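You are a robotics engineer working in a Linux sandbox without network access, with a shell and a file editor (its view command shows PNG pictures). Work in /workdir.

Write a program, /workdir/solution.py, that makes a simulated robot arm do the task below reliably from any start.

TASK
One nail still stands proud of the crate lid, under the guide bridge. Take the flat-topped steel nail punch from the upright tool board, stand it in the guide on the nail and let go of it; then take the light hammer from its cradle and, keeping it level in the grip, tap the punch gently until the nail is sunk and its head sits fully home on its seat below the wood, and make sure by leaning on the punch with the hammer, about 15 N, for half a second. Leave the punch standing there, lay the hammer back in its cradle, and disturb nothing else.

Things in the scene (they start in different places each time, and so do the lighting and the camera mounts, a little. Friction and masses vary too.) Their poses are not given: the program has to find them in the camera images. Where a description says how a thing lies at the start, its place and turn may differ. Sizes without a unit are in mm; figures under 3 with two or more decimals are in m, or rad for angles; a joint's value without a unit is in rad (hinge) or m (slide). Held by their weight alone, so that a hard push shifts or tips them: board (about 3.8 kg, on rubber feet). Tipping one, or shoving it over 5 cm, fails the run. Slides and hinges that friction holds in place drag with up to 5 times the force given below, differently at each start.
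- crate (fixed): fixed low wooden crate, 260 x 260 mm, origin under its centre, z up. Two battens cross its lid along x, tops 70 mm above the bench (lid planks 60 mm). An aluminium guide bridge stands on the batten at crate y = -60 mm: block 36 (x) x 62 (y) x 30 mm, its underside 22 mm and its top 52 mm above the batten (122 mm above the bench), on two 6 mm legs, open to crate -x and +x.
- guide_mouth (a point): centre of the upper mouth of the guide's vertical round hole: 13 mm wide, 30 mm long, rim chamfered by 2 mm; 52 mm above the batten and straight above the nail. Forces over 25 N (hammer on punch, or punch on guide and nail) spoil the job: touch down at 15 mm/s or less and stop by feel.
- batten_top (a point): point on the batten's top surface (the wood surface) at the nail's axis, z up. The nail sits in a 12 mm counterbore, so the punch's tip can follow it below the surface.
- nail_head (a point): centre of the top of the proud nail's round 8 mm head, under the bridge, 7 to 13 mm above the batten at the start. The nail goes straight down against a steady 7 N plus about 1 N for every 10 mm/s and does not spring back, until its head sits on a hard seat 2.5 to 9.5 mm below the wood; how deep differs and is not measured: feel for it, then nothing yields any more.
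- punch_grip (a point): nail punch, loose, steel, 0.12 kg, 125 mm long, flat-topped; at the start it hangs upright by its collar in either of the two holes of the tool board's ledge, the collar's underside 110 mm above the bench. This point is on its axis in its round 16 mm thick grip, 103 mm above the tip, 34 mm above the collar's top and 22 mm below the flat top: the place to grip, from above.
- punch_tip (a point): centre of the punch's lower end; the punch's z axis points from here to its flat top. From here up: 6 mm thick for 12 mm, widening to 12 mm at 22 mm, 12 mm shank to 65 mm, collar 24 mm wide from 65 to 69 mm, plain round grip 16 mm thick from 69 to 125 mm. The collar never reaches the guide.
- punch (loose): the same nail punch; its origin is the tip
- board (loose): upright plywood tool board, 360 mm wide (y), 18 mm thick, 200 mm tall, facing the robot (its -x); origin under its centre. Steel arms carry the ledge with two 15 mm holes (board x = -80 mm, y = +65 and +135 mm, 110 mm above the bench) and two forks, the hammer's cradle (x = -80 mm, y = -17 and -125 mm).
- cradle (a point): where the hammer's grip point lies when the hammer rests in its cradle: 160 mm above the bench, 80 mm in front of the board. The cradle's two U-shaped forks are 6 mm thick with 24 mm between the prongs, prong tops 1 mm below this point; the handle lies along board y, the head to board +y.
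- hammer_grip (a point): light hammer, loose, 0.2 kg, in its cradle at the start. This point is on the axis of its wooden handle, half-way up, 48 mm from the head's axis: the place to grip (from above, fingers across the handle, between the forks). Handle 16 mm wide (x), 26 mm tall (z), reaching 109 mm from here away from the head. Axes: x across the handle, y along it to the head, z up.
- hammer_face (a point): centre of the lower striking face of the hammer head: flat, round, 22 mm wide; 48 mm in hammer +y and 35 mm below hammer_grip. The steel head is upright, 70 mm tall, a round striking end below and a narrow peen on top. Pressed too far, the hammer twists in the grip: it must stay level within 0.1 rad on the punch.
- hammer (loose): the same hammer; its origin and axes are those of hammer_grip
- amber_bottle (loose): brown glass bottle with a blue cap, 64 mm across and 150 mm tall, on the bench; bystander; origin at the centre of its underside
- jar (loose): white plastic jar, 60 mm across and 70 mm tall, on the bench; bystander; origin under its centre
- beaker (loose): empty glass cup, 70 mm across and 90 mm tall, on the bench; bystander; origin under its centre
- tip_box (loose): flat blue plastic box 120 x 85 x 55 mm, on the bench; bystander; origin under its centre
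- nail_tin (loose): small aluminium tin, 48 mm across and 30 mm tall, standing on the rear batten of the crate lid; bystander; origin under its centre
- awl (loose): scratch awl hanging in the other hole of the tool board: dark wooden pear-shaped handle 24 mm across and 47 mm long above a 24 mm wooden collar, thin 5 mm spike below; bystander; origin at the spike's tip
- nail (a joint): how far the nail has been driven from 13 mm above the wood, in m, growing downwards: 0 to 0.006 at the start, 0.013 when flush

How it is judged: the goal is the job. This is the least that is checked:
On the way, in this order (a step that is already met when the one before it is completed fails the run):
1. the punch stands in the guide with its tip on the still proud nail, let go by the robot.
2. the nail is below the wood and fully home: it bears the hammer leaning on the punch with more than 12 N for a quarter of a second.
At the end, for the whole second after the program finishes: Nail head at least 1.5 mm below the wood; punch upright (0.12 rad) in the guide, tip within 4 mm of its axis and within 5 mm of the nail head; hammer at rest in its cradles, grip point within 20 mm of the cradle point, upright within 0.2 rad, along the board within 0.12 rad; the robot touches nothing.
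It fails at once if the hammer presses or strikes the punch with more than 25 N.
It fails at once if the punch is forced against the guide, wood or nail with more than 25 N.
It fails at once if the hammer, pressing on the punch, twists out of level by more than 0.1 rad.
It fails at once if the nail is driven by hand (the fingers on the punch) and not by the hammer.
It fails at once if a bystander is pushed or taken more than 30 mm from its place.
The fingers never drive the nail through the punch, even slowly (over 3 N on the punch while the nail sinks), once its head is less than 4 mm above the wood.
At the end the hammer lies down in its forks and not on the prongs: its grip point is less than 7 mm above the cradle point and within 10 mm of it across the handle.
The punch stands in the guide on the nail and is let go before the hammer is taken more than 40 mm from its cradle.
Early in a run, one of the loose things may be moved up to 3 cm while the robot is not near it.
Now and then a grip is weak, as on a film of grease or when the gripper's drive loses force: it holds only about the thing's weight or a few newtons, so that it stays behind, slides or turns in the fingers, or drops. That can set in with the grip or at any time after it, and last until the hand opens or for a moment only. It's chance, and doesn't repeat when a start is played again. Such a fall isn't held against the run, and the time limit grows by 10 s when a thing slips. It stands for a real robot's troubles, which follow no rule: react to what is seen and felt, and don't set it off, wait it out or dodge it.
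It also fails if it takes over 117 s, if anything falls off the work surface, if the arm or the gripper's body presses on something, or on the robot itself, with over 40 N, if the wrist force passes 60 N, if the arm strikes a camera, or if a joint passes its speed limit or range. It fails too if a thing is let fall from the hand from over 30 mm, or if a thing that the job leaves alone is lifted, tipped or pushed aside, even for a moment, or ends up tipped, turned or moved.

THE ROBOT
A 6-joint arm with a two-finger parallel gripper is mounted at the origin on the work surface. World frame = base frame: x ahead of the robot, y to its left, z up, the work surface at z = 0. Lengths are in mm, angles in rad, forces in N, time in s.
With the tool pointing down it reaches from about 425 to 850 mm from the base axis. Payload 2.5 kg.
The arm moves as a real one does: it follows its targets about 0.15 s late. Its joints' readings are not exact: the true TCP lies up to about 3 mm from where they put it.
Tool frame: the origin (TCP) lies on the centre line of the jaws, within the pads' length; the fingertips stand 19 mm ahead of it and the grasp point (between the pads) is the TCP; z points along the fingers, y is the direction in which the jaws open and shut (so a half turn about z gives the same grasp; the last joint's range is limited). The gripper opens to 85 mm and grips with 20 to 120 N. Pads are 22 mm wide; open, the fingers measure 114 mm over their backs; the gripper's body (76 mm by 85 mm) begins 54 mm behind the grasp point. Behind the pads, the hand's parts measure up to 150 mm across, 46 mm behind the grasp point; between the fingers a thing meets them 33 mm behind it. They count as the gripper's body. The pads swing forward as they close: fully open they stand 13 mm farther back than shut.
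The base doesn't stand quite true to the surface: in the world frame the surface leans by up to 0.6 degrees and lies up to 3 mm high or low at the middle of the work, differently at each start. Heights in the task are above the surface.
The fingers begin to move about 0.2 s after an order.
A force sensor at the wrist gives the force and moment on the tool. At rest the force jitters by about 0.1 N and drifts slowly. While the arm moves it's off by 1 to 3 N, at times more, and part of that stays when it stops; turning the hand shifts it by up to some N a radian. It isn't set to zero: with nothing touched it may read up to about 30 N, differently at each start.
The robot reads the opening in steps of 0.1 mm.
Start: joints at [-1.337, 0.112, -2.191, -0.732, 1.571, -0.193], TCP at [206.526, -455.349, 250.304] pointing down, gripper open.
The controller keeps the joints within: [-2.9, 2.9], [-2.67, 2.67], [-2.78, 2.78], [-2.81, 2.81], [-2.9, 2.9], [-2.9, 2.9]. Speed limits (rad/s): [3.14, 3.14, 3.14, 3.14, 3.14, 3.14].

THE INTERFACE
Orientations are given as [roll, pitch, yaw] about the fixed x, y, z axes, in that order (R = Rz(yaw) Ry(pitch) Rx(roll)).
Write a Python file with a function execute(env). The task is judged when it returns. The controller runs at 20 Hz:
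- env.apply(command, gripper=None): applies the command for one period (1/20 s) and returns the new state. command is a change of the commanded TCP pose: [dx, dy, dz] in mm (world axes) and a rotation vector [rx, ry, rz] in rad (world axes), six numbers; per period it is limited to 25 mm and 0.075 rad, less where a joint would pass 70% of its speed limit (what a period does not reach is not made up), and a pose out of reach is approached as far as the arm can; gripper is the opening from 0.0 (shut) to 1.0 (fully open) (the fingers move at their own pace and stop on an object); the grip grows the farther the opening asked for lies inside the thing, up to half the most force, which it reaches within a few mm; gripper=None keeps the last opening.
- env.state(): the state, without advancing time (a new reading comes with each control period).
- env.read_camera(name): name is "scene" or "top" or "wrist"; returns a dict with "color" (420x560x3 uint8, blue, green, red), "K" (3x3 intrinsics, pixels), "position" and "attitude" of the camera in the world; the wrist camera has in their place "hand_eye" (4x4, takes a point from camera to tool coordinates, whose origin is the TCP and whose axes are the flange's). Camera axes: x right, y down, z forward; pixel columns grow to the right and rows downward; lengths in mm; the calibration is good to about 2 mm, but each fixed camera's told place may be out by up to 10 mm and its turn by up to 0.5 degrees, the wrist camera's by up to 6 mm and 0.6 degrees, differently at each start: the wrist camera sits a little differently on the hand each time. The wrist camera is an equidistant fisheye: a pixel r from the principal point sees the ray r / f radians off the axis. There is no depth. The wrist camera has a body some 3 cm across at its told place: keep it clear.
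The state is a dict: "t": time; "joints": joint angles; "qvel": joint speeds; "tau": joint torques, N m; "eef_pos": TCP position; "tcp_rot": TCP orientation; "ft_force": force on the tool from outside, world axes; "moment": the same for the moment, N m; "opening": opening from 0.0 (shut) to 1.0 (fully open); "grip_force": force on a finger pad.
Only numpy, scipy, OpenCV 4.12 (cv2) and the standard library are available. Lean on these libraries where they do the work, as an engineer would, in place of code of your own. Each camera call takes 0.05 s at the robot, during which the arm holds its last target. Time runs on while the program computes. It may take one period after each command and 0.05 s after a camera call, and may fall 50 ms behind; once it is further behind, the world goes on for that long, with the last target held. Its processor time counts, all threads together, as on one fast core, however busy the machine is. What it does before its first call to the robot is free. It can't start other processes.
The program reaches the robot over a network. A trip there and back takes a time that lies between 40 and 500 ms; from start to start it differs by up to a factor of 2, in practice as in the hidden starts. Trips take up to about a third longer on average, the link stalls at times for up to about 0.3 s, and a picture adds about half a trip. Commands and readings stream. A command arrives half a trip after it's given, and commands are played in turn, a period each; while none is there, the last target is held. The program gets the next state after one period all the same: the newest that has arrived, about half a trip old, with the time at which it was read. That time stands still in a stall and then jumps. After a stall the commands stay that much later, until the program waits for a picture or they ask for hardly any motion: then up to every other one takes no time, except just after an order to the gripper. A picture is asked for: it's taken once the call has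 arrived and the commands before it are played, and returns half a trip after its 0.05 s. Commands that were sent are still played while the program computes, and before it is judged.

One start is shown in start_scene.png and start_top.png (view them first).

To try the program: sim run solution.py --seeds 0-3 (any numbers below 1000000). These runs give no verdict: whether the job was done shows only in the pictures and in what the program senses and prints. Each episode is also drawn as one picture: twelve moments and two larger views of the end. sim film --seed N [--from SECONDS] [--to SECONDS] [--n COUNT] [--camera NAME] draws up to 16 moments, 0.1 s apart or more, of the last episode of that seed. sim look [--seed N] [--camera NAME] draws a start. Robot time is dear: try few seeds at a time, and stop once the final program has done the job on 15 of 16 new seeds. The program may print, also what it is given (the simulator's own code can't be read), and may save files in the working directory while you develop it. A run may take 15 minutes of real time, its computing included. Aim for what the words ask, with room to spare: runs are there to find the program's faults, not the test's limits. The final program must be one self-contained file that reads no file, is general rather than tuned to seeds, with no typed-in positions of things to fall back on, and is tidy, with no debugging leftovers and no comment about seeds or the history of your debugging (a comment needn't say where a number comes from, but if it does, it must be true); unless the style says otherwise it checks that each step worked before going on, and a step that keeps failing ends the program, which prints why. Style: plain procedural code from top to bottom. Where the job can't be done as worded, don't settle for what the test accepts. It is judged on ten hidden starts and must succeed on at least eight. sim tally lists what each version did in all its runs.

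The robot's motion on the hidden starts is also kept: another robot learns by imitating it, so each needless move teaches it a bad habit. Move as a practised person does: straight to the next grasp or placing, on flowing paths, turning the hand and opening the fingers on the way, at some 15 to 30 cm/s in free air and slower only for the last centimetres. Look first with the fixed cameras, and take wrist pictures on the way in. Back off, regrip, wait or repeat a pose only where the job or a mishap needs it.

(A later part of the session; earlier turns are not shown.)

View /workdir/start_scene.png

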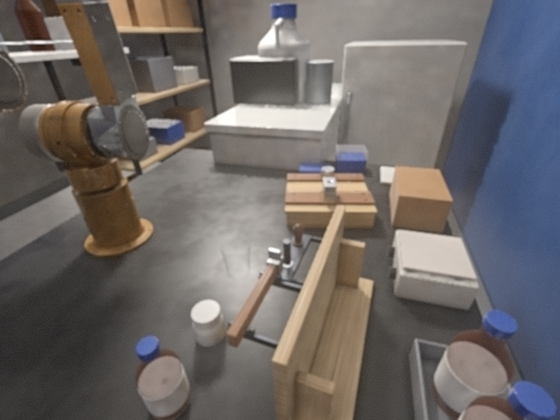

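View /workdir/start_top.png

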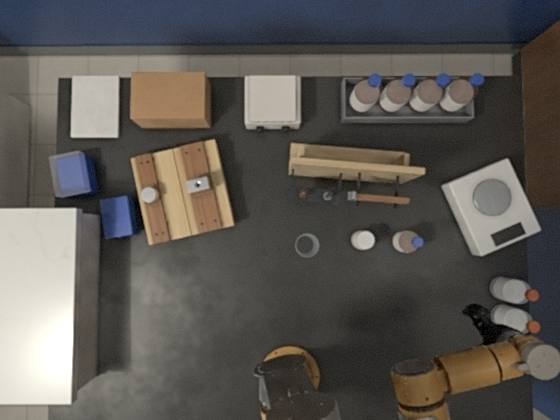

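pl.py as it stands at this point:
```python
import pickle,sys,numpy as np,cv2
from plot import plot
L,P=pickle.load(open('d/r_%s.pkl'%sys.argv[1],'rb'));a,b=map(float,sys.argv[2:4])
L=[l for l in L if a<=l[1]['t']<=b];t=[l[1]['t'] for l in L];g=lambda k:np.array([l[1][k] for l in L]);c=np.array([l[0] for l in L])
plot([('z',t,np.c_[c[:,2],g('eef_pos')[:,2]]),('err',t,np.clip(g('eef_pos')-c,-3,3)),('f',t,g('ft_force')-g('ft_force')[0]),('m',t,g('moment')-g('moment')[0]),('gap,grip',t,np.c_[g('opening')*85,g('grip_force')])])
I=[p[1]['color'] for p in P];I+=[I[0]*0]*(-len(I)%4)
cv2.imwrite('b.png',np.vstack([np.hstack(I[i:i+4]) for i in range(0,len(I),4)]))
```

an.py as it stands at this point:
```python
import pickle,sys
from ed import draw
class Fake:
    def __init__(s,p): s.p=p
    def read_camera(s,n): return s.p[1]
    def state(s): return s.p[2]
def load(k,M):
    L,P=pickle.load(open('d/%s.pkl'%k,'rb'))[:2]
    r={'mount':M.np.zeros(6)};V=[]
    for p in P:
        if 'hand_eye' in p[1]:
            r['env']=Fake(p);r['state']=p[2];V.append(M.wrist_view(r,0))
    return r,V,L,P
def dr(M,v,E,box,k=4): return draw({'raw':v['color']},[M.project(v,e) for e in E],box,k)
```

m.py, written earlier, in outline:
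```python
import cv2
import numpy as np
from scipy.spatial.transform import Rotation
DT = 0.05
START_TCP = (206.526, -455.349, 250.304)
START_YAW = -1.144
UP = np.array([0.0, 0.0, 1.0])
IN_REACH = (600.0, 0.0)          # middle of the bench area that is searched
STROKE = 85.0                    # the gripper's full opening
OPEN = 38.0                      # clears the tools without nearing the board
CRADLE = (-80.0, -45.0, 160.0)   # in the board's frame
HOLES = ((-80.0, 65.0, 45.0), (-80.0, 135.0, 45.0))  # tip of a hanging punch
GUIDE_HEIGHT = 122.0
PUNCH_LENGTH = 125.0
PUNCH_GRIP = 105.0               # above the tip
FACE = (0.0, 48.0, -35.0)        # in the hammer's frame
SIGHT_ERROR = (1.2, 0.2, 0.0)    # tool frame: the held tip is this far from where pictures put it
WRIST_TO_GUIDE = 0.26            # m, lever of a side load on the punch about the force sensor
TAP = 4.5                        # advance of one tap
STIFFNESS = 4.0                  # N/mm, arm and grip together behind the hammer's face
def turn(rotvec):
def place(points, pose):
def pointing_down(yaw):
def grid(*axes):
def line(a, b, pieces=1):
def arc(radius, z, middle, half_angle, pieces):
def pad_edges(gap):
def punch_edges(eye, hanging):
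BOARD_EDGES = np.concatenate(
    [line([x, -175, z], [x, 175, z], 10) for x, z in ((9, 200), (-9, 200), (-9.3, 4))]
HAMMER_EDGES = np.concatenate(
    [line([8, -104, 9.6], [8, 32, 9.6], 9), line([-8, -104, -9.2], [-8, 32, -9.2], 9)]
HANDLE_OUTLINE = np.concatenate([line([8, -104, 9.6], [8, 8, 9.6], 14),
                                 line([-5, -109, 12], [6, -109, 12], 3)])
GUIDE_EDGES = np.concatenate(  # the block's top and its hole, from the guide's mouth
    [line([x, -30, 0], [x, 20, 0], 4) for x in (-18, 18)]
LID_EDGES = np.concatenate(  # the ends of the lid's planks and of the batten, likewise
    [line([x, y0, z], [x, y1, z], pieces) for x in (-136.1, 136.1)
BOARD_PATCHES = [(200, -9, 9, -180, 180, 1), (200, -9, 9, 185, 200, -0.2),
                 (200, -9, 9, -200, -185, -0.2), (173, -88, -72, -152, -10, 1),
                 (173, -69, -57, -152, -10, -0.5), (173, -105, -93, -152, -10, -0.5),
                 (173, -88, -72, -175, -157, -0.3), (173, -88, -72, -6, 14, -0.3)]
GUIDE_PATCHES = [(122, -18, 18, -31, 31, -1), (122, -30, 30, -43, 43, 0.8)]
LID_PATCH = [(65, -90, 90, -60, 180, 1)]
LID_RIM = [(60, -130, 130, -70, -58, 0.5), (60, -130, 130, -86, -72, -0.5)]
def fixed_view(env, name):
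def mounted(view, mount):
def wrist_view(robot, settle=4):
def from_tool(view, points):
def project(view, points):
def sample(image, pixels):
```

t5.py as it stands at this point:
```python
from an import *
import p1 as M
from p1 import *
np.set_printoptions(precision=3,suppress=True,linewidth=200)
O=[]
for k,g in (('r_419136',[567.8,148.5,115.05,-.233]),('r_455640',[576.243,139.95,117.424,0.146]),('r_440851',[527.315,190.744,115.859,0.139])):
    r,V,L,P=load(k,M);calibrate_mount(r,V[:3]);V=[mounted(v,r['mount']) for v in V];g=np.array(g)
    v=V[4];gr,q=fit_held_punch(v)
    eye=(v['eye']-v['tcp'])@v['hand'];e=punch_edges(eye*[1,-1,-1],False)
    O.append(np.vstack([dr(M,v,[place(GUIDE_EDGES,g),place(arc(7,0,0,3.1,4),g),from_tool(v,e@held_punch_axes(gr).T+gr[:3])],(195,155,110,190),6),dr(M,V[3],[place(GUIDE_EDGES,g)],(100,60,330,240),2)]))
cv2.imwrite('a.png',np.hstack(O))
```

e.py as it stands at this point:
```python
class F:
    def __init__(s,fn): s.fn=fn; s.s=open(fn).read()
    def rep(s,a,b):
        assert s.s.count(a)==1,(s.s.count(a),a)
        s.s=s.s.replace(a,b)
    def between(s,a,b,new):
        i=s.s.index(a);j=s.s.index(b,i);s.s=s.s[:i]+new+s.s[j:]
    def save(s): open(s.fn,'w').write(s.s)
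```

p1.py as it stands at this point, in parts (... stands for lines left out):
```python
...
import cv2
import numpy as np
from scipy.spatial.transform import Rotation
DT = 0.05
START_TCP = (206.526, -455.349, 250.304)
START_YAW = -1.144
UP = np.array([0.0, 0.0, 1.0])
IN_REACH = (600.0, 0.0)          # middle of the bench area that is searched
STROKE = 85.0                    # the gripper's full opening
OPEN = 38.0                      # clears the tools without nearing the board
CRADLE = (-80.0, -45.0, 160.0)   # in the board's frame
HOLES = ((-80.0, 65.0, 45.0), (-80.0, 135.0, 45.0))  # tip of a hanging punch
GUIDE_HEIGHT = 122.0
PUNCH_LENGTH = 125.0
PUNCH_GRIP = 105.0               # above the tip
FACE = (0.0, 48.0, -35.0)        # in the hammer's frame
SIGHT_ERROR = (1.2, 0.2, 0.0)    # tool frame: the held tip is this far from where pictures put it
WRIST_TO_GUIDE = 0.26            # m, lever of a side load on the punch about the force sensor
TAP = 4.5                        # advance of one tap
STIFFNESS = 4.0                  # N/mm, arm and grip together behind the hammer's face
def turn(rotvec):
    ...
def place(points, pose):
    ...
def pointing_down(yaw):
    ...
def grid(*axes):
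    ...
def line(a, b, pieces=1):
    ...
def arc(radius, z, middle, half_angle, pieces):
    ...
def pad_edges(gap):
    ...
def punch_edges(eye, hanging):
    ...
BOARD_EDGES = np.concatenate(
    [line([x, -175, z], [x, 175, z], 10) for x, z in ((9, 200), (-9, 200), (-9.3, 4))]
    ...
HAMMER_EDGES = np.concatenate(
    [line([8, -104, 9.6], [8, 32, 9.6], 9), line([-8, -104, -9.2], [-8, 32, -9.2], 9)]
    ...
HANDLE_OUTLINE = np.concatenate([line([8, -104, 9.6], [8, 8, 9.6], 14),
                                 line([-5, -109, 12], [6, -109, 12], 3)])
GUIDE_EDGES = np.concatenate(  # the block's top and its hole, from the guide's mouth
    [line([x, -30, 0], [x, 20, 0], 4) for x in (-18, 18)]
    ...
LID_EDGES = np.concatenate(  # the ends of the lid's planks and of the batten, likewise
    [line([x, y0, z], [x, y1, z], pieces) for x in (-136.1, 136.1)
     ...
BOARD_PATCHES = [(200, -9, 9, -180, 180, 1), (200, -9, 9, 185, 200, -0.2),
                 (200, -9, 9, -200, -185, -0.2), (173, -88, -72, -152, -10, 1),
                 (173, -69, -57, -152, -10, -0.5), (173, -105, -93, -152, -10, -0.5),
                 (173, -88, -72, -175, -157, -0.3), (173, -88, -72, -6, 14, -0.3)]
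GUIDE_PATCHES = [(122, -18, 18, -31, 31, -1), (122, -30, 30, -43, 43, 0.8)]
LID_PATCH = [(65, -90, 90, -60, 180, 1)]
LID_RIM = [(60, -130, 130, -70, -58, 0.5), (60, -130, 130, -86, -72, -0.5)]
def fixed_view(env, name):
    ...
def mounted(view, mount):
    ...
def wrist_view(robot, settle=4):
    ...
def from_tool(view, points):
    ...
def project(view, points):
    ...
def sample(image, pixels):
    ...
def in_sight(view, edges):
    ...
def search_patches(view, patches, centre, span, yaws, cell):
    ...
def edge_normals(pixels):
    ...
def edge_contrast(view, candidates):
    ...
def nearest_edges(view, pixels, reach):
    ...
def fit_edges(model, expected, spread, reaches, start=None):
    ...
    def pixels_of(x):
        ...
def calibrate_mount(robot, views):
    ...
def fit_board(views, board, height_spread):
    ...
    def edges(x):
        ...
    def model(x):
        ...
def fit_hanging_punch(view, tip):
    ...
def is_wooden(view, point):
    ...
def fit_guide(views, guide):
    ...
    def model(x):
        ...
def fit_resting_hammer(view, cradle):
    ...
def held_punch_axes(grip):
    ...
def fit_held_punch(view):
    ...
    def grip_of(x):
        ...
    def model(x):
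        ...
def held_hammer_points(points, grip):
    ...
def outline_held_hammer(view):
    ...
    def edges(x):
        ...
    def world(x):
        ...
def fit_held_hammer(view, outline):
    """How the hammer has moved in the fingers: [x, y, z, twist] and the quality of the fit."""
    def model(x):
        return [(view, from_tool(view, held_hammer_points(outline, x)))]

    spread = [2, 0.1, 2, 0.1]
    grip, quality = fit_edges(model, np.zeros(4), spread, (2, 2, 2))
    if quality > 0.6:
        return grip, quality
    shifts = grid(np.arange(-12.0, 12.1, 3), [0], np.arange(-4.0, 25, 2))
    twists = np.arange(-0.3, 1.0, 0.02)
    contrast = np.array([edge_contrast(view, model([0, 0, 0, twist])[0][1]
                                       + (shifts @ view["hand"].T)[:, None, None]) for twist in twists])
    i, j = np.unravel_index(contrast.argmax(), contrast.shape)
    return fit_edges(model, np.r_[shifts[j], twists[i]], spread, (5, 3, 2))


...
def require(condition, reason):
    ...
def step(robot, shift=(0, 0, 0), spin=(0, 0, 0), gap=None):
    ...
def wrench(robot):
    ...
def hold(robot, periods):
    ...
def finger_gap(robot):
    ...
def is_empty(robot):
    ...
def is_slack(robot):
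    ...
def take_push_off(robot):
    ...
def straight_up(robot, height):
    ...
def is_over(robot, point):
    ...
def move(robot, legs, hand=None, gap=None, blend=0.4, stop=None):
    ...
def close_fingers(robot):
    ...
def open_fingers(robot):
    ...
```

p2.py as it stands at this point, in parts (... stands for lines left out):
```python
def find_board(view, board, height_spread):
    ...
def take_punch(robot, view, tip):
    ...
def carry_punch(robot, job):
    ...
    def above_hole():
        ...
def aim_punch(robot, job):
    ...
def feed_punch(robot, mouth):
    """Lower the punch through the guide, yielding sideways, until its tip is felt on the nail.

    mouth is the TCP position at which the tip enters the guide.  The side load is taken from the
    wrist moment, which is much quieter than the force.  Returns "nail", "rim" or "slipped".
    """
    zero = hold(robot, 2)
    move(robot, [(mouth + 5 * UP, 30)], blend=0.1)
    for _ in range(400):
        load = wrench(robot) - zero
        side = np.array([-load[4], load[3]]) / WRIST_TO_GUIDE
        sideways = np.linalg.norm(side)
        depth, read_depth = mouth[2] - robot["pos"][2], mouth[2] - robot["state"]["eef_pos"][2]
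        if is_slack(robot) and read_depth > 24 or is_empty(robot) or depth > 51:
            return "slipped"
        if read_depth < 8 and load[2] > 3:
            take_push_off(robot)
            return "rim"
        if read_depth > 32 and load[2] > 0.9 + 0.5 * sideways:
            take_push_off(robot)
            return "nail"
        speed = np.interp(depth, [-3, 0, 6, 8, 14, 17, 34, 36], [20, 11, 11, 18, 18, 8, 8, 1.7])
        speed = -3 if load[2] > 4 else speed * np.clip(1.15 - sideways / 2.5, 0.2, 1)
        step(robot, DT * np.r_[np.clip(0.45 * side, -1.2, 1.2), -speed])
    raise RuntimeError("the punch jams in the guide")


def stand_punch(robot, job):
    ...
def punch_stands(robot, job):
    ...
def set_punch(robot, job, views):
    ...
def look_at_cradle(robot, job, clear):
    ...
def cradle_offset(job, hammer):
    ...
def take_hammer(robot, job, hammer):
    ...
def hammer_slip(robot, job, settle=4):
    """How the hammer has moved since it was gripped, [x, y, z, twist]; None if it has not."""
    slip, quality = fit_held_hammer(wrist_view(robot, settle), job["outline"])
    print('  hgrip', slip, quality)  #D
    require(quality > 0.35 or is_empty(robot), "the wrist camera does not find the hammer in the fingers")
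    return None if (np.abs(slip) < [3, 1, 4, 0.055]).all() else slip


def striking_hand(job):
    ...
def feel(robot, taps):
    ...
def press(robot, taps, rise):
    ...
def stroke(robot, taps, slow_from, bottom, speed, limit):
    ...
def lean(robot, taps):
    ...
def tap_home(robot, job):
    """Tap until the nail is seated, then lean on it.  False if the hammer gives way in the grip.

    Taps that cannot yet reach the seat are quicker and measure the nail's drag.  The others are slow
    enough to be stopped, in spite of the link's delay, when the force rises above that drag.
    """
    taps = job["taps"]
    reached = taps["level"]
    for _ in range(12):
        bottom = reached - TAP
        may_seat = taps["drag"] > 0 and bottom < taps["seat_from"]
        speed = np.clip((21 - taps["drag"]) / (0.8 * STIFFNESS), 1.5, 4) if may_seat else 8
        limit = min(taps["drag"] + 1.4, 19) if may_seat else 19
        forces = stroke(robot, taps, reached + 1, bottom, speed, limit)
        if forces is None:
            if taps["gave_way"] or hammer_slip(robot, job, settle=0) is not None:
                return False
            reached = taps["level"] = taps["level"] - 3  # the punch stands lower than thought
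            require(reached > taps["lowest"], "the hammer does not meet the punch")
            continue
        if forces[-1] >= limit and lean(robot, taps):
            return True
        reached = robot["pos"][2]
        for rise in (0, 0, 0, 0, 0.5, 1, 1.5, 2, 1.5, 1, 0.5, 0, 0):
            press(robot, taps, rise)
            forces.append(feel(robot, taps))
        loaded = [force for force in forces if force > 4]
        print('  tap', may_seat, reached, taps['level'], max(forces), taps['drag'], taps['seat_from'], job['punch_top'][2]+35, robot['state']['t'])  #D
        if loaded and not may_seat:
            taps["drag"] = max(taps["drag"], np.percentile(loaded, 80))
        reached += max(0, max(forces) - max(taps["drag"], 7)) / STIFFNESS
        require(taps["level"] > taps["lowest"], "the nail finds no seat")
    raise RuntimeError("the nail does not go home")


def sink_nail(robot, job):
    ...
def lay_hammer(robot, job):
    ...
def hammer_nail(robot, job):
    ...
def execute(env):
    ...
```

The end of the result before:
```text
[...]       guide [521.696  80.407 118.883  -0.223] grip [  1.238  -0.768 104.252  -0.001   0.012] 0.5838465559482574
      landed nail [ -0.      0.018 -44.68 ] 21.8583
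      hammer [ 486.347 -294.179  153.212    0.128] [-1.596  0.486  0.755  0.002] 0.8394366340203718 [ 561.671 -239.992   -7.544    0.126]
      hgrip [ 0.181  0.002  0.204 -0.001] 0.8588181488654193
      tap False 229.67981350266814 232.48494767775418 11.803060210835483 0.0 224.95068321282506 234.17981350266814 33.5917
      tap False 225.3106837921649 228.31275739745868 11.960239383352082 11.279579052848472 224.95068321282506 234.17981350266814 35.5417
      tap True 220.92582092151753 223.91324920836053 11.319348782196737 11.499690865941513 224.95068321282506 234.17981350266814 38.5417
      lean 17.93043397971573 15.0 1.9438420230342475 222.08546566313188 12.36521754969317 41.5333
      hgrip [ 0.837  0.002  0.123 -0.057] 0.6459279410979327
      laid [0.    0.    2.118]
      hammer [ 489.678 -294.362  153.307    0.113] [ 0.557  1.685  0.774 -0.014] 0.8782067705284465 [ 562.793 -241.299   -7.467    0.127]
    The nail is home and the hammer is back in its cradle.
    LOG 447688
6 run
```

```bash
cd /workdir; python3 pl.py 463754 5 14; cp a.png a1.png; python3 pl.py 447688 31 50; cp a.png a2.png; cat p1.py p2.py > m.py; cat > t5.py <<'E'
from an import *
import m as M
from m import *
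np.set_printoptions(precision=3,suppress=True,linewidth=200)
r,V,L,P=load('r_447688',M);calibrate_mount(r,V[:2]);calibrate_mount(r,V[:3]);V=[mounted(v,r['mount']) for v in V]
o=outline_held_hammer(V[6]);O=[]
for v in V[6:9]:
    gr,q=fit_held_hammer(v,o);print(gr,q)
    O.append(dr(M,v,[from_tool(v,held_hammer_points(o,np.zeros(4)))],(170,20,110,350),3))
cv2.imwrite('b.png',np.hstack(O))
I=[cv2.resize(cv2.imread(f'a{i}.png'),None,fx=.65,fy=.65,interpolation=cv2.INTER_AREA) for i in (1,2)]
cv2.imwrite('a.png',np.hstack(I))
E
python3 t5.py
```

View /workdir/a.png

View /workdir/b.png

```text
[ 0.004 -0.    -0.057 -0.001] 1.0
[ 0.181  0.002  0.204 -0.001] 0.8588181488654193
[ 0.837  0.002  0.123 -0.057] 0.6459279410979327
```

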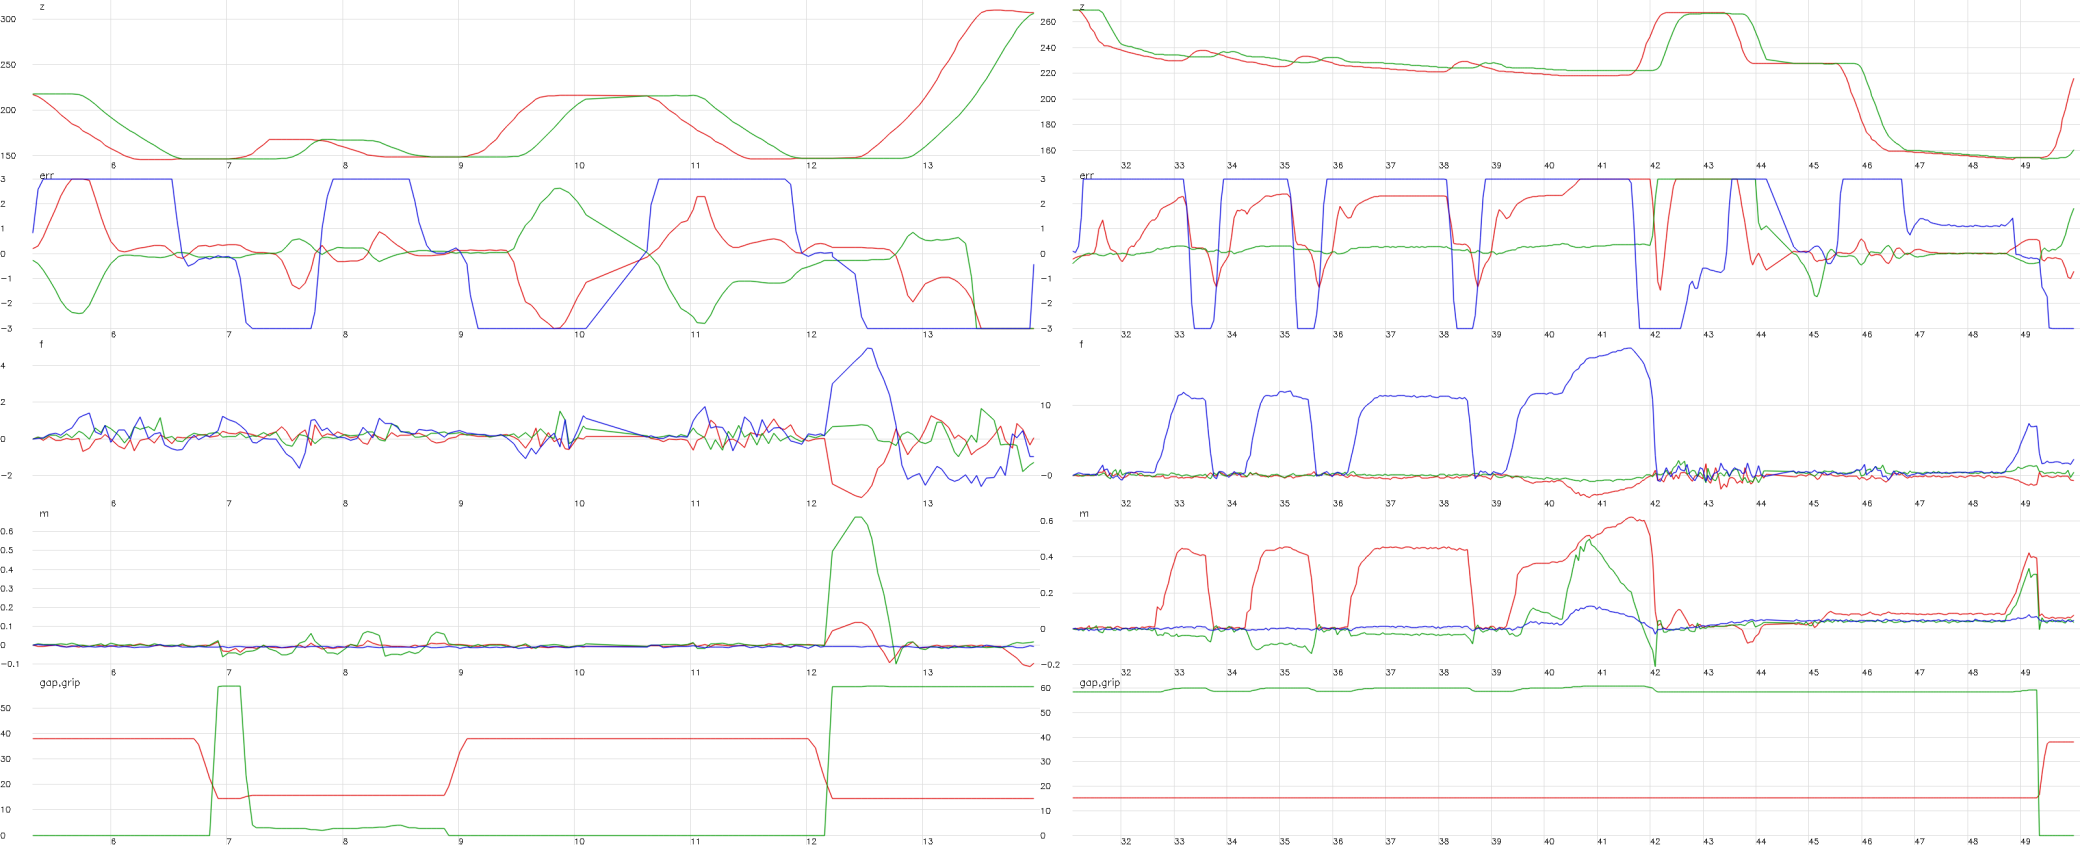

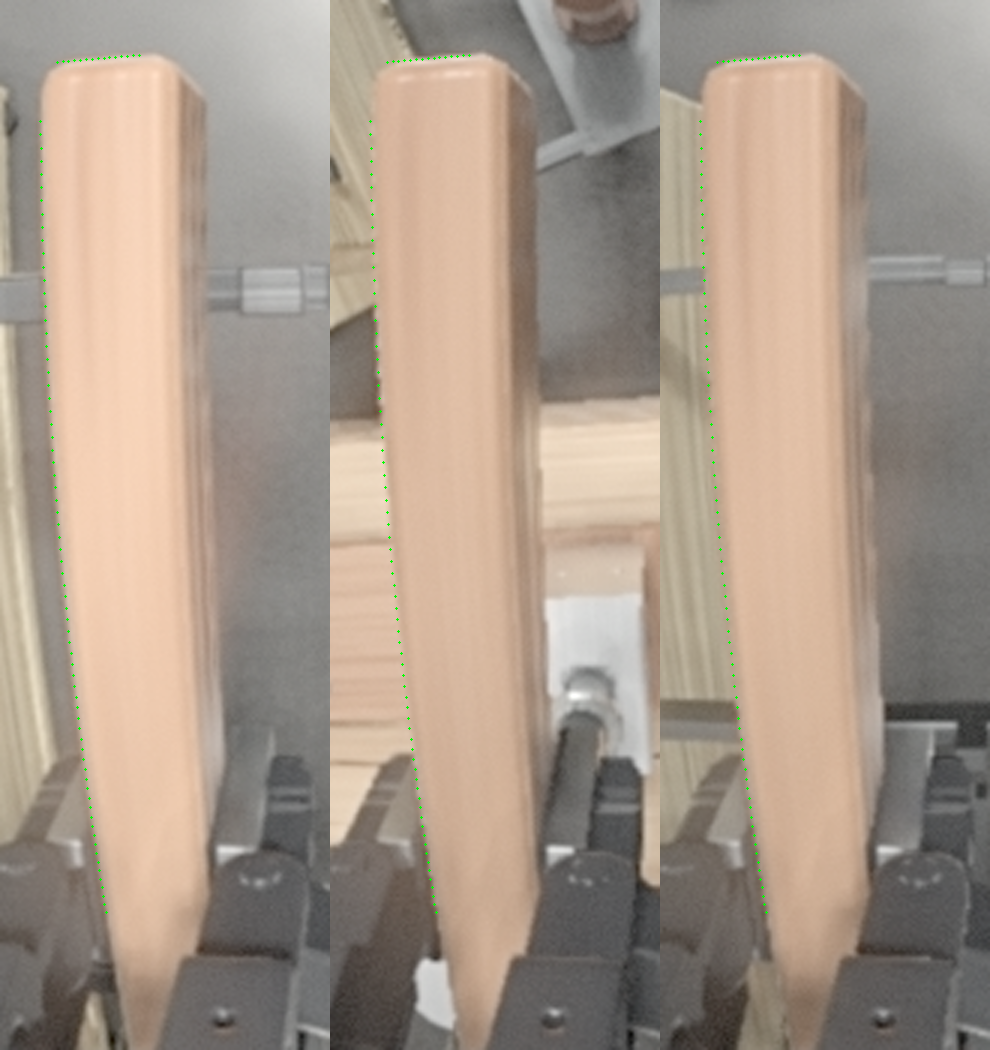

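```bash
cd /workdir; python3 - <<'E'
from e import F
f=F('p1.py')
f.rep('''    return fit_edges(model, np.r_[shifts[j], twists[i]], spread, (5, 3, 2))
''','''    moved = fit_edges(model, np.r_[shifts[j], twists[i]], spread, (5, 3, 2))
    return moved if moved[1] > quality + 0.25 else (grip, quality)
''')
f.save()
f=F('p2.py')
f.between("        for rise in (0, 0, 0, 0, 0.5","        loaded =",'''        forces += lift_off(robot, taps)
''')
f.rep("def lean(",'''def lift_off(robot, taps):
    """End a tap: let the stroke play out, then lift the face clear.  Returns the forces felt."""
    forces = []
    for rise in (0, 0, 0, 0.5, 1, 1.5, 2, 1.5, 1, 0.5):
        press(robot, taps, rise)
        forces.append(feel(robot, taps))
    while forces[-1] > 6:
        require(len(forces) < 50, "the hammer does not come clear of the punch")
        press(robot, taps, 0)
        forces.append(feel(robot, taps))
    return forces


def lean(''')
f.rep('(21 - taps["drag"])','(19 - taps["drag"])')
f.rep("17, 34, 36], [20","17, 35, 37], [20")
f.rep('require(quality > 0.35 or is_empty(robot), "the wrist camera does not find the hammer','require(quality > 0.25 or is_empty(robot), "the wrist camera does not find the hammer')
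f.save()
E
cat p1.py p2.py > m.py; cat > t10.py <<'E'
from an import *
import m as M,glob
from m import *
np.set_printoptions(precision=3,suppress=True,linewidth=200)
for f in sorted(glob.glob('d/r_*')):
    r,V,L,P=load(f[2:-4],M);calibrate_mount(r,V[:2]);calibrate_mount(r,V[:3]);V=[mounted(v,r['mount']) for v in V];o=None;out=[]
    for v in V[5:]:
        if 15<v['gap']<17:
            if v['tcp'][2]<170: o=outline_held_hammer(v)
            elif o is not None:
                gr,q=fit_held_hammer(v,o);out.append('%.1f %.3f q%.2f|'%(gr[2],gr[3],q))
    print(f,*out)
E
python3 t10.py
```

```text
d/r_407160.pkl 0.4 0.001 q0.76| -0.0 -0.005 q0.93|
d/r_419136.pkl 0.3 -0.003 q1.00| 0.3 -0.002 q1.00| 0.2 -0.004 q1.00| 0.1 -0.006 q1.00| -0.3 -0.018 q1.00|
d/r_426650.pkl
d/r_426669.pkl 2.7 -0.008 q0.73| 0.5 -0.006 q0.78| 0.2 -0.006 q0.99|
d/r_428496.pkl 0.5 0.005 q0.74| 0.3 0.001 q1.00|
d/r_429280.pkl -0.1 -0.011 q1.00| 0.0 -0.002 q0.84| -0.1 -0.011 q1.00|
d/r_429532.pkl
d/r_429948.pkl
d/r_430496.pkl 0.9 0.004 q0.87|
d/r_432045.pkl
d/r_440851.pkl 1.2 0.006 q0.81| 1.1 0.038 q0.81|
d/r_444038.pkl 0.6 0.003 q0.71| 0.1 -0.002 q0.97|
d/r_447688.pkl 0.2 -0.001 q0.86| 0.3 0.006 q0.58|
d/r_452255.pkl 1.8 0.015 q0.88| 0.9 0.000 q0.86|
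d/r_455640.pkl 0.2 -0.016 q0.88| -0.4 0.011 q0.94|
d/r_461037.pkl 0.1 -0.013 q0.80| 0.5 -0.000 q0.89| 0.1 -0.006 q0.81|
d/r_463754.pkl 1.4 0.014 q0.91| 0.3 -0.011 q0.87|
d/r_465197.pkl 1.8 0.016 q0.83| 0.9 -0.007 q0.70|
```

```bash
cd /workdir; python3 -c "
import pickle
for k in (429280,461037,463754):
    L,P=pickle.load(open('d/r_%d.pkl'%k,'rb'))
    print([(round(l[1]['t'],1),round(l[1]['grip_force'],1),round(l[1]['opening']*85,1)) for l in L if 0<l[1]['grip_force']<50][::8])
"; sim tally | tail -20
```

```text
[(6.4, 0.2, 17.3), (7.3, 0.1, 15.9), (8.4, 0.2, 15.9), (8.8, 0.5, 15.9), (33.7, 0.0, 17.3), (36.5, 1.3, 15.9), (36.9, 1.3, 15.9), (37.3, 1.3, 15.9), (37.7, 1.3, 15.9), (38.1, 1.3, 15.9), (38.5, 1.3, 15.9), (39.3, 1.4, 15.9), (39.7, 1.3, 15.9), (40.1, 1.3, 15.9), (40.5, 1.3, 15.9), (40.9, 1.7, 15.9)]
[(7.1, 0.6, 16.0), (34.3, 1.2, 15.9), (34.7, 1.2, 15.9), (35.1, 1.2, 15.9), (35.9, 1.2, 15.9), (36.3, 1.2, 15.9), (36.7, 1.2, 15.9), (37.1, 1.2, 15.9), (37.5, 1.2, 15.9), (37.9, 1.2, 15.9), (38.3, 2.0, 15.9)]
[(7.2, 23.7, 15.2), (7.6, 2.8, 15.8), (8.0, 2.8, 15.8), (8.4, 3.3, 15.8), (8.8, 2.8, 15.8)]
version 1, probe.py: 1 runs, on seeds 0; peak wrist force 1 N, highest fall 0 mm, largest shift of a thing to be left alone 0 mm
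version 2, probe.py: 1 runs, on seeds 0; peak wrist force 1 N, highest fall 0 mm, largest shift of a thing to be left alone 0 mm
version 3, probe.py: 4 runs, on seeds 2-5; peak wrist force 2 N, highest fall 0 mm, largest shift of a thing to be left alone 0 mm
version 4, dev.py: 1 runs, on seeds 2; peak wrist force 15 N, highest fall 0 mm, largest shift of a thing to be left alone 0 mm
version 5, dev.py: 3 runs, on seeds 3-5; peak wrist force 9 N, highest fall 0 mm, largest shift of a thing to be left alone 0 mm
version 6, dev.py: 3 runs, on seeds 3-5; peak wrist force 16 N, highest fall 0 mm, largest shift of a thing to be left alone 0 mm
version 7, dev.py: 6 runs, on seeds 6-11; peak wrist force 20 N, highest fall 0 mm, largest shift of a thing to be left alone 0 mm
version 8, dev.py: 6 runs, on seeds 11-16; peak wrist force 22 N, highest fall 0 mm, largest shift of a thing to be left alone 1 mm
version 9, dev.py: 3 runs, on seeds 11,13,16; peak wrist force 19 N, highest fall 25 mm, largest shift of a thing to be left alone 0 mm
version 10, dev.py: 6 runs, on seeds 6,12,14,17-19; peak wrist force 16 N, highest fall 0 mm, largest shift of a thing to be left alone 0 mm
The program as it stands hasn't run.
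```

```bash
cd /workdir; cat > t11.py <<'E'
from an import *
import m as M,glob
from m import *
np.set_printoptions(precision=0,suppress=True,linewidth=200)
for f in sorted(glob.glob('d/r_*')):
    r,V,L,P=load(f[2:-4],M);calibrate_mount(r,V[:2]);V=[mounted(v,r['mount']) for v in V]
    top=fixed_view(Fake(P[0]),'top')
    b,s=search_patches(top,BOARD_PATCHES,IN_REACH,350,np.arange(-.5,.51,.05),5);g,s2=search_patches(top,GUIDE_PATCHES+LID_PATCH,IN_REACH,400,np.arange(-.7,.71,.1),5)
    b1=find_board(V[1],b,4);v=[v for v in V if v['gap']<17][1]
    print(f,(b1-b)[:2],(v['tcp']-g[:3])[:2],round(s,2),round(s2,2))
E
python3 t11.py; cat p1.py p2.py wrap.py > dev.py; cat >> dev.py <<'E'
FAULTS={430496:[(2,45,17.5,1)], 447688:[(1,45,25,999)], 452255:[(2,44,17,2)]}
E
sim run dev.py --seeds 17,18,19 | grep -v drawn
```

```text
d/r_407160.pkl [6. 2.] [4. 8.] 1.81 1.16
d/r_419136.pkl [13.  1.] [12.  9.] 1.76 1.18
d/r_426650.pkl [15. -2.] [8. 1.] 1.72 1.19
d/r_426669.pkl [-0. -3.] [3. 1.] 1.75 1.17
d/r_428496.pkl [ 6. -2.] [ 1. -2.] 1.84 1.18
d/r_429280.pkl [ 8. 12.] [ 7. 12.] 1.76 1.21
d/r_429532.pkl [11. -2.] [1. 1.] 1.43 1.1
d/r_429948.pkl [-8.  2.] [-10.  -0.] 1.66 1.22
d/r_430496.pkl [ 4. -5.] [-0. -1.] 1.8 1.21
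d/r_432045.pkl [3. 7.] [ 3. 11.] 1.57 1.16
d/r_440851.pkl [-2. -4.] [-9.  1.] 1.51 1.17
d/r_444038.pkl [ 5. -6.] [ 7. -3.] 1.69 1.16
d/r_447688.pkl [ -1. -18.] [-5. -6.] 1.71 1.23
d/r_452255.pkl [ 16. -16.] [ 9. -5.] 1.23 1.08
d/r_455640.pkl [ 3. 10.] [-1.  5.] 1.71 1.19
d/r_461037.pkl [-7. -4.] [-8. -1.] 1.56 1.14
d/r_463754.pkl [4. 5.] [ 5. 11.] 1.63 1.22
d/r_465197.pkl [ 9. -2.] [1. 4.] 1.59 1.18
seed 17: ran (34.46 s, 0.83 s of it while the program computed)
  peaks (forces smoothed over 0.04 s; joint_speed as a share of its limit): {'wrist_N': 5.52, 'joint_speed': 0.29}
  printed:
      board [ 624.631 -260.696   -6.29    -0.071] 0.8101481752736228 [-4.933  0.897  7.035  0.006  0.002 -0.001]
      hanging [ 548.212 -187.783   37.926] 0.7231820935294742
      guide [560.725  61.767 119.382  -0.068] grip [  0.679  -0.481 103.807  -0.002   0.004] 0.6170683908462524
      guide [560.467  61.815 119.456  -0.069] grip [  0.637  -0.634 105.237  -0.004   0.003] 0.6855179905891419
      landed nail [ -0.167   0.207 -46.947] 22.3417
      hammer [ 540.917 -299.097  154.594   -0.072] [-0.12   0.949  0.783 -0.   ] 0.9466509331356395 [ 624.076 -260.938   -6.189   -0.072]
    INJECT 2 44 17 29.6167
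    The hammer slipped or was missed; gripping it anew.
      hammer [ 535.375 -323.204  153.911   -0.079] [-2.55  18.03   0.005 -0.005] 0.14966753125190735 [ 621.019 -302.243   -6.094   -0.074]
    Stopped: the hammer is not on its cradle
    LOG 452255
seed 18: ran (86.68 s, 1.38 s of it while the program computed)
  peaks (forces smoothed over 0.04 s; joint_speed as a share of its limit): {'wrist_N': 12.84, 'joint_speed': 0.29}
  printed:
      board [ 584.377 -189.413   -3.847   -0.053] 0.8135124146938324 [ 2.116 -1.56   7.812  0.002  0.001 -0.002]
      hanging [ 506.269 -118.682   40.737] 0.678338022459121
      guide [473.964 141.767 120.235  -0.206] grip [  0.501  -0.357 104.381  -0.005  -0.003] 0.6770148074626923
      guide [473.645 141.702 120.346  -0.207] grip [  0.791  -0.305 104.385  -0.005  -0.   ] 0.6978764808177949
      landed nail [ -0.039  -0.019 -42.802] 20.5
      hammer [ 501.419 -226.334  157.472   -0.054] [-0.484  4.702  1.153 -0.001] 0.9090909090909091 [ 584.205 -190.397   -3.681   -0.054]
    INJECT 2 45 17.5 27.975
      hgrip [ 0.17  -0.006 19.359  0.009] 0.9563915449030259
      hgrip [-0.155 -0.001 17.953 -0.004] 1.0
      laid [ 0.     0.    -0.001]
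    The hammer slipped or was missed; gripping it anew.
      hammer [ 503.364 -231.449  158.046   -0.062] [ 1.364 -0.675  1.58  -0.007] 0.9090909090909091 [ 584.336 -190.207   -3.534   -0.055]
    The hammer slipped or was missed; gripping it anew.
      hammer [ 503.846 -231.314  158.006   -0.065] [ 1.924 -0.609  1.352 -0.01 ] 1.0 [ 584.273 -190.167   -3.346   -0.055]
      hgrip [ 0.385  0.017  1.688 -0.092] 0.6026804745197296
      hgrip [ 0.456  0.012  7.219 -0.043] 0.8997231616693384
      laid [-0.     0.     1.027]
    The hammer slipped or was missed; gripping it anew.
      hammer [ 503.495 -230.894  158.254   -0.063] [ 1.508 -0.192  1.381 -0.008] 1.0 [ 584.347 -190.18    -3.127   -0.055]
      hgrip [ 0.296  0.008  0.91  -0.003] 0.8901321186738855
      tap False 233.01359506465934 234.87308188177985 9.240355565953877 0.0 228.43621486868633 237.51359506465934 67.05
      tap False 228.5409591584326 230.58762041059506 9.327171189345329 9.130899190860864 228.43621486868633 237.51359506465934 69.025
      tap True 224.07906495895713 225.71177490968736 8.709801687883996 9.174747987247187 228.43621486868633 237.51359506465934 72.0917
      tap True 219.57906495895713 222.24802802702786 12.19101065240506 9.174747987247187 228.43621486868633 237.51359506465934 75.2
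      lean 14.779577522141818 15.0 0.8042591846051549 222.1432933604783 15.96036902914014 77.425
      hgrip [ 0.279  0.004  0.38  -0.02 ] 0.8509224898674909
      laid [0.    0.    0.578]
      hammer [ 503.367 -230.689  158.311   -0.056] [ 1.899 -0.333  1.157 -0.001] 1.0 [ 583.792 -189.763   -2.846   -0.054]
    The nail is home and the hammer is back in its cradle.
    LOG 430496
seed 19: ran (11.69 s, 0.58 s of it while the program computed)
  peaks (forces smoothed over 0.04 s; joint_speed as a share of its limit): {'wrist_N': 2.18, 'joint_speed': 0.26}
  printed:
      board [ 562.347 -239.286   -8.029    0.123] 0.8210022109396318 [0.256 2.72  3.05  0.003 0.001 0.001]
      hanging [ 472.042 -182.941   36.76 ] 0.6896744256927854
    INJECT 1 45 25 8.3
      guide [521.775  80.418 118.707  -0.223] grip [  4.071   0.371 128.489  -0.004   0.001] 0.19181760907173157
    Stopped: the wrist camera does not find the punch in the fingers
    LOG 447688
3 run
```

```bash
cd /workdir; python3 pl.py 430496 26 62
```

View /workdir/a.png

```bash
cd /workdir; ls -t pics | head -3; python3 -c "
import cv2,glob,numpy as np,os
F=sorted(glob.glob('pics/film_*'),key=os.path.getmtime)[-3:]
cv2.imwrite('b.png',np.vstack([cv2.imread(f)[675:] for f in F if f.endswith(('17.png','19.png'))]))"
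```

View /workdir/b.png

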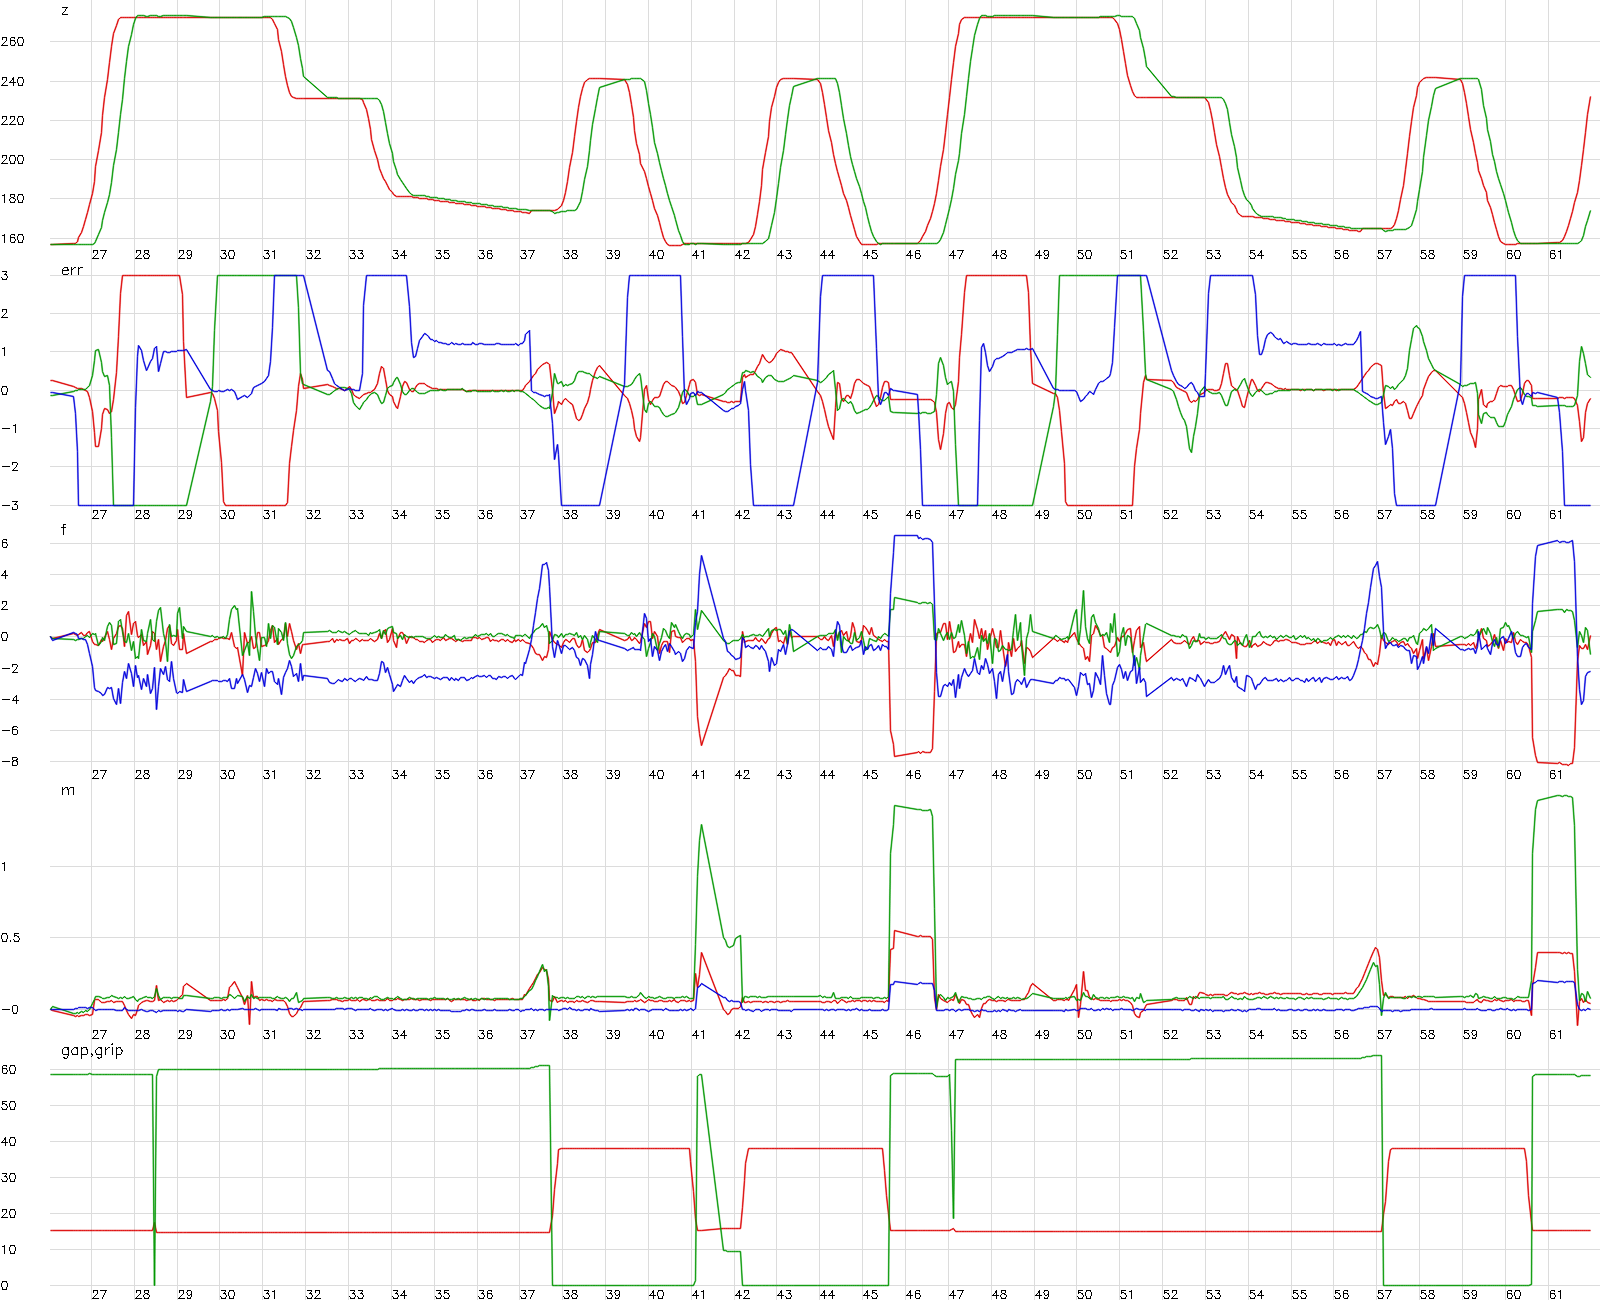

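```text
film_37_19.png
film_37_18.png
film_37_17.png
```

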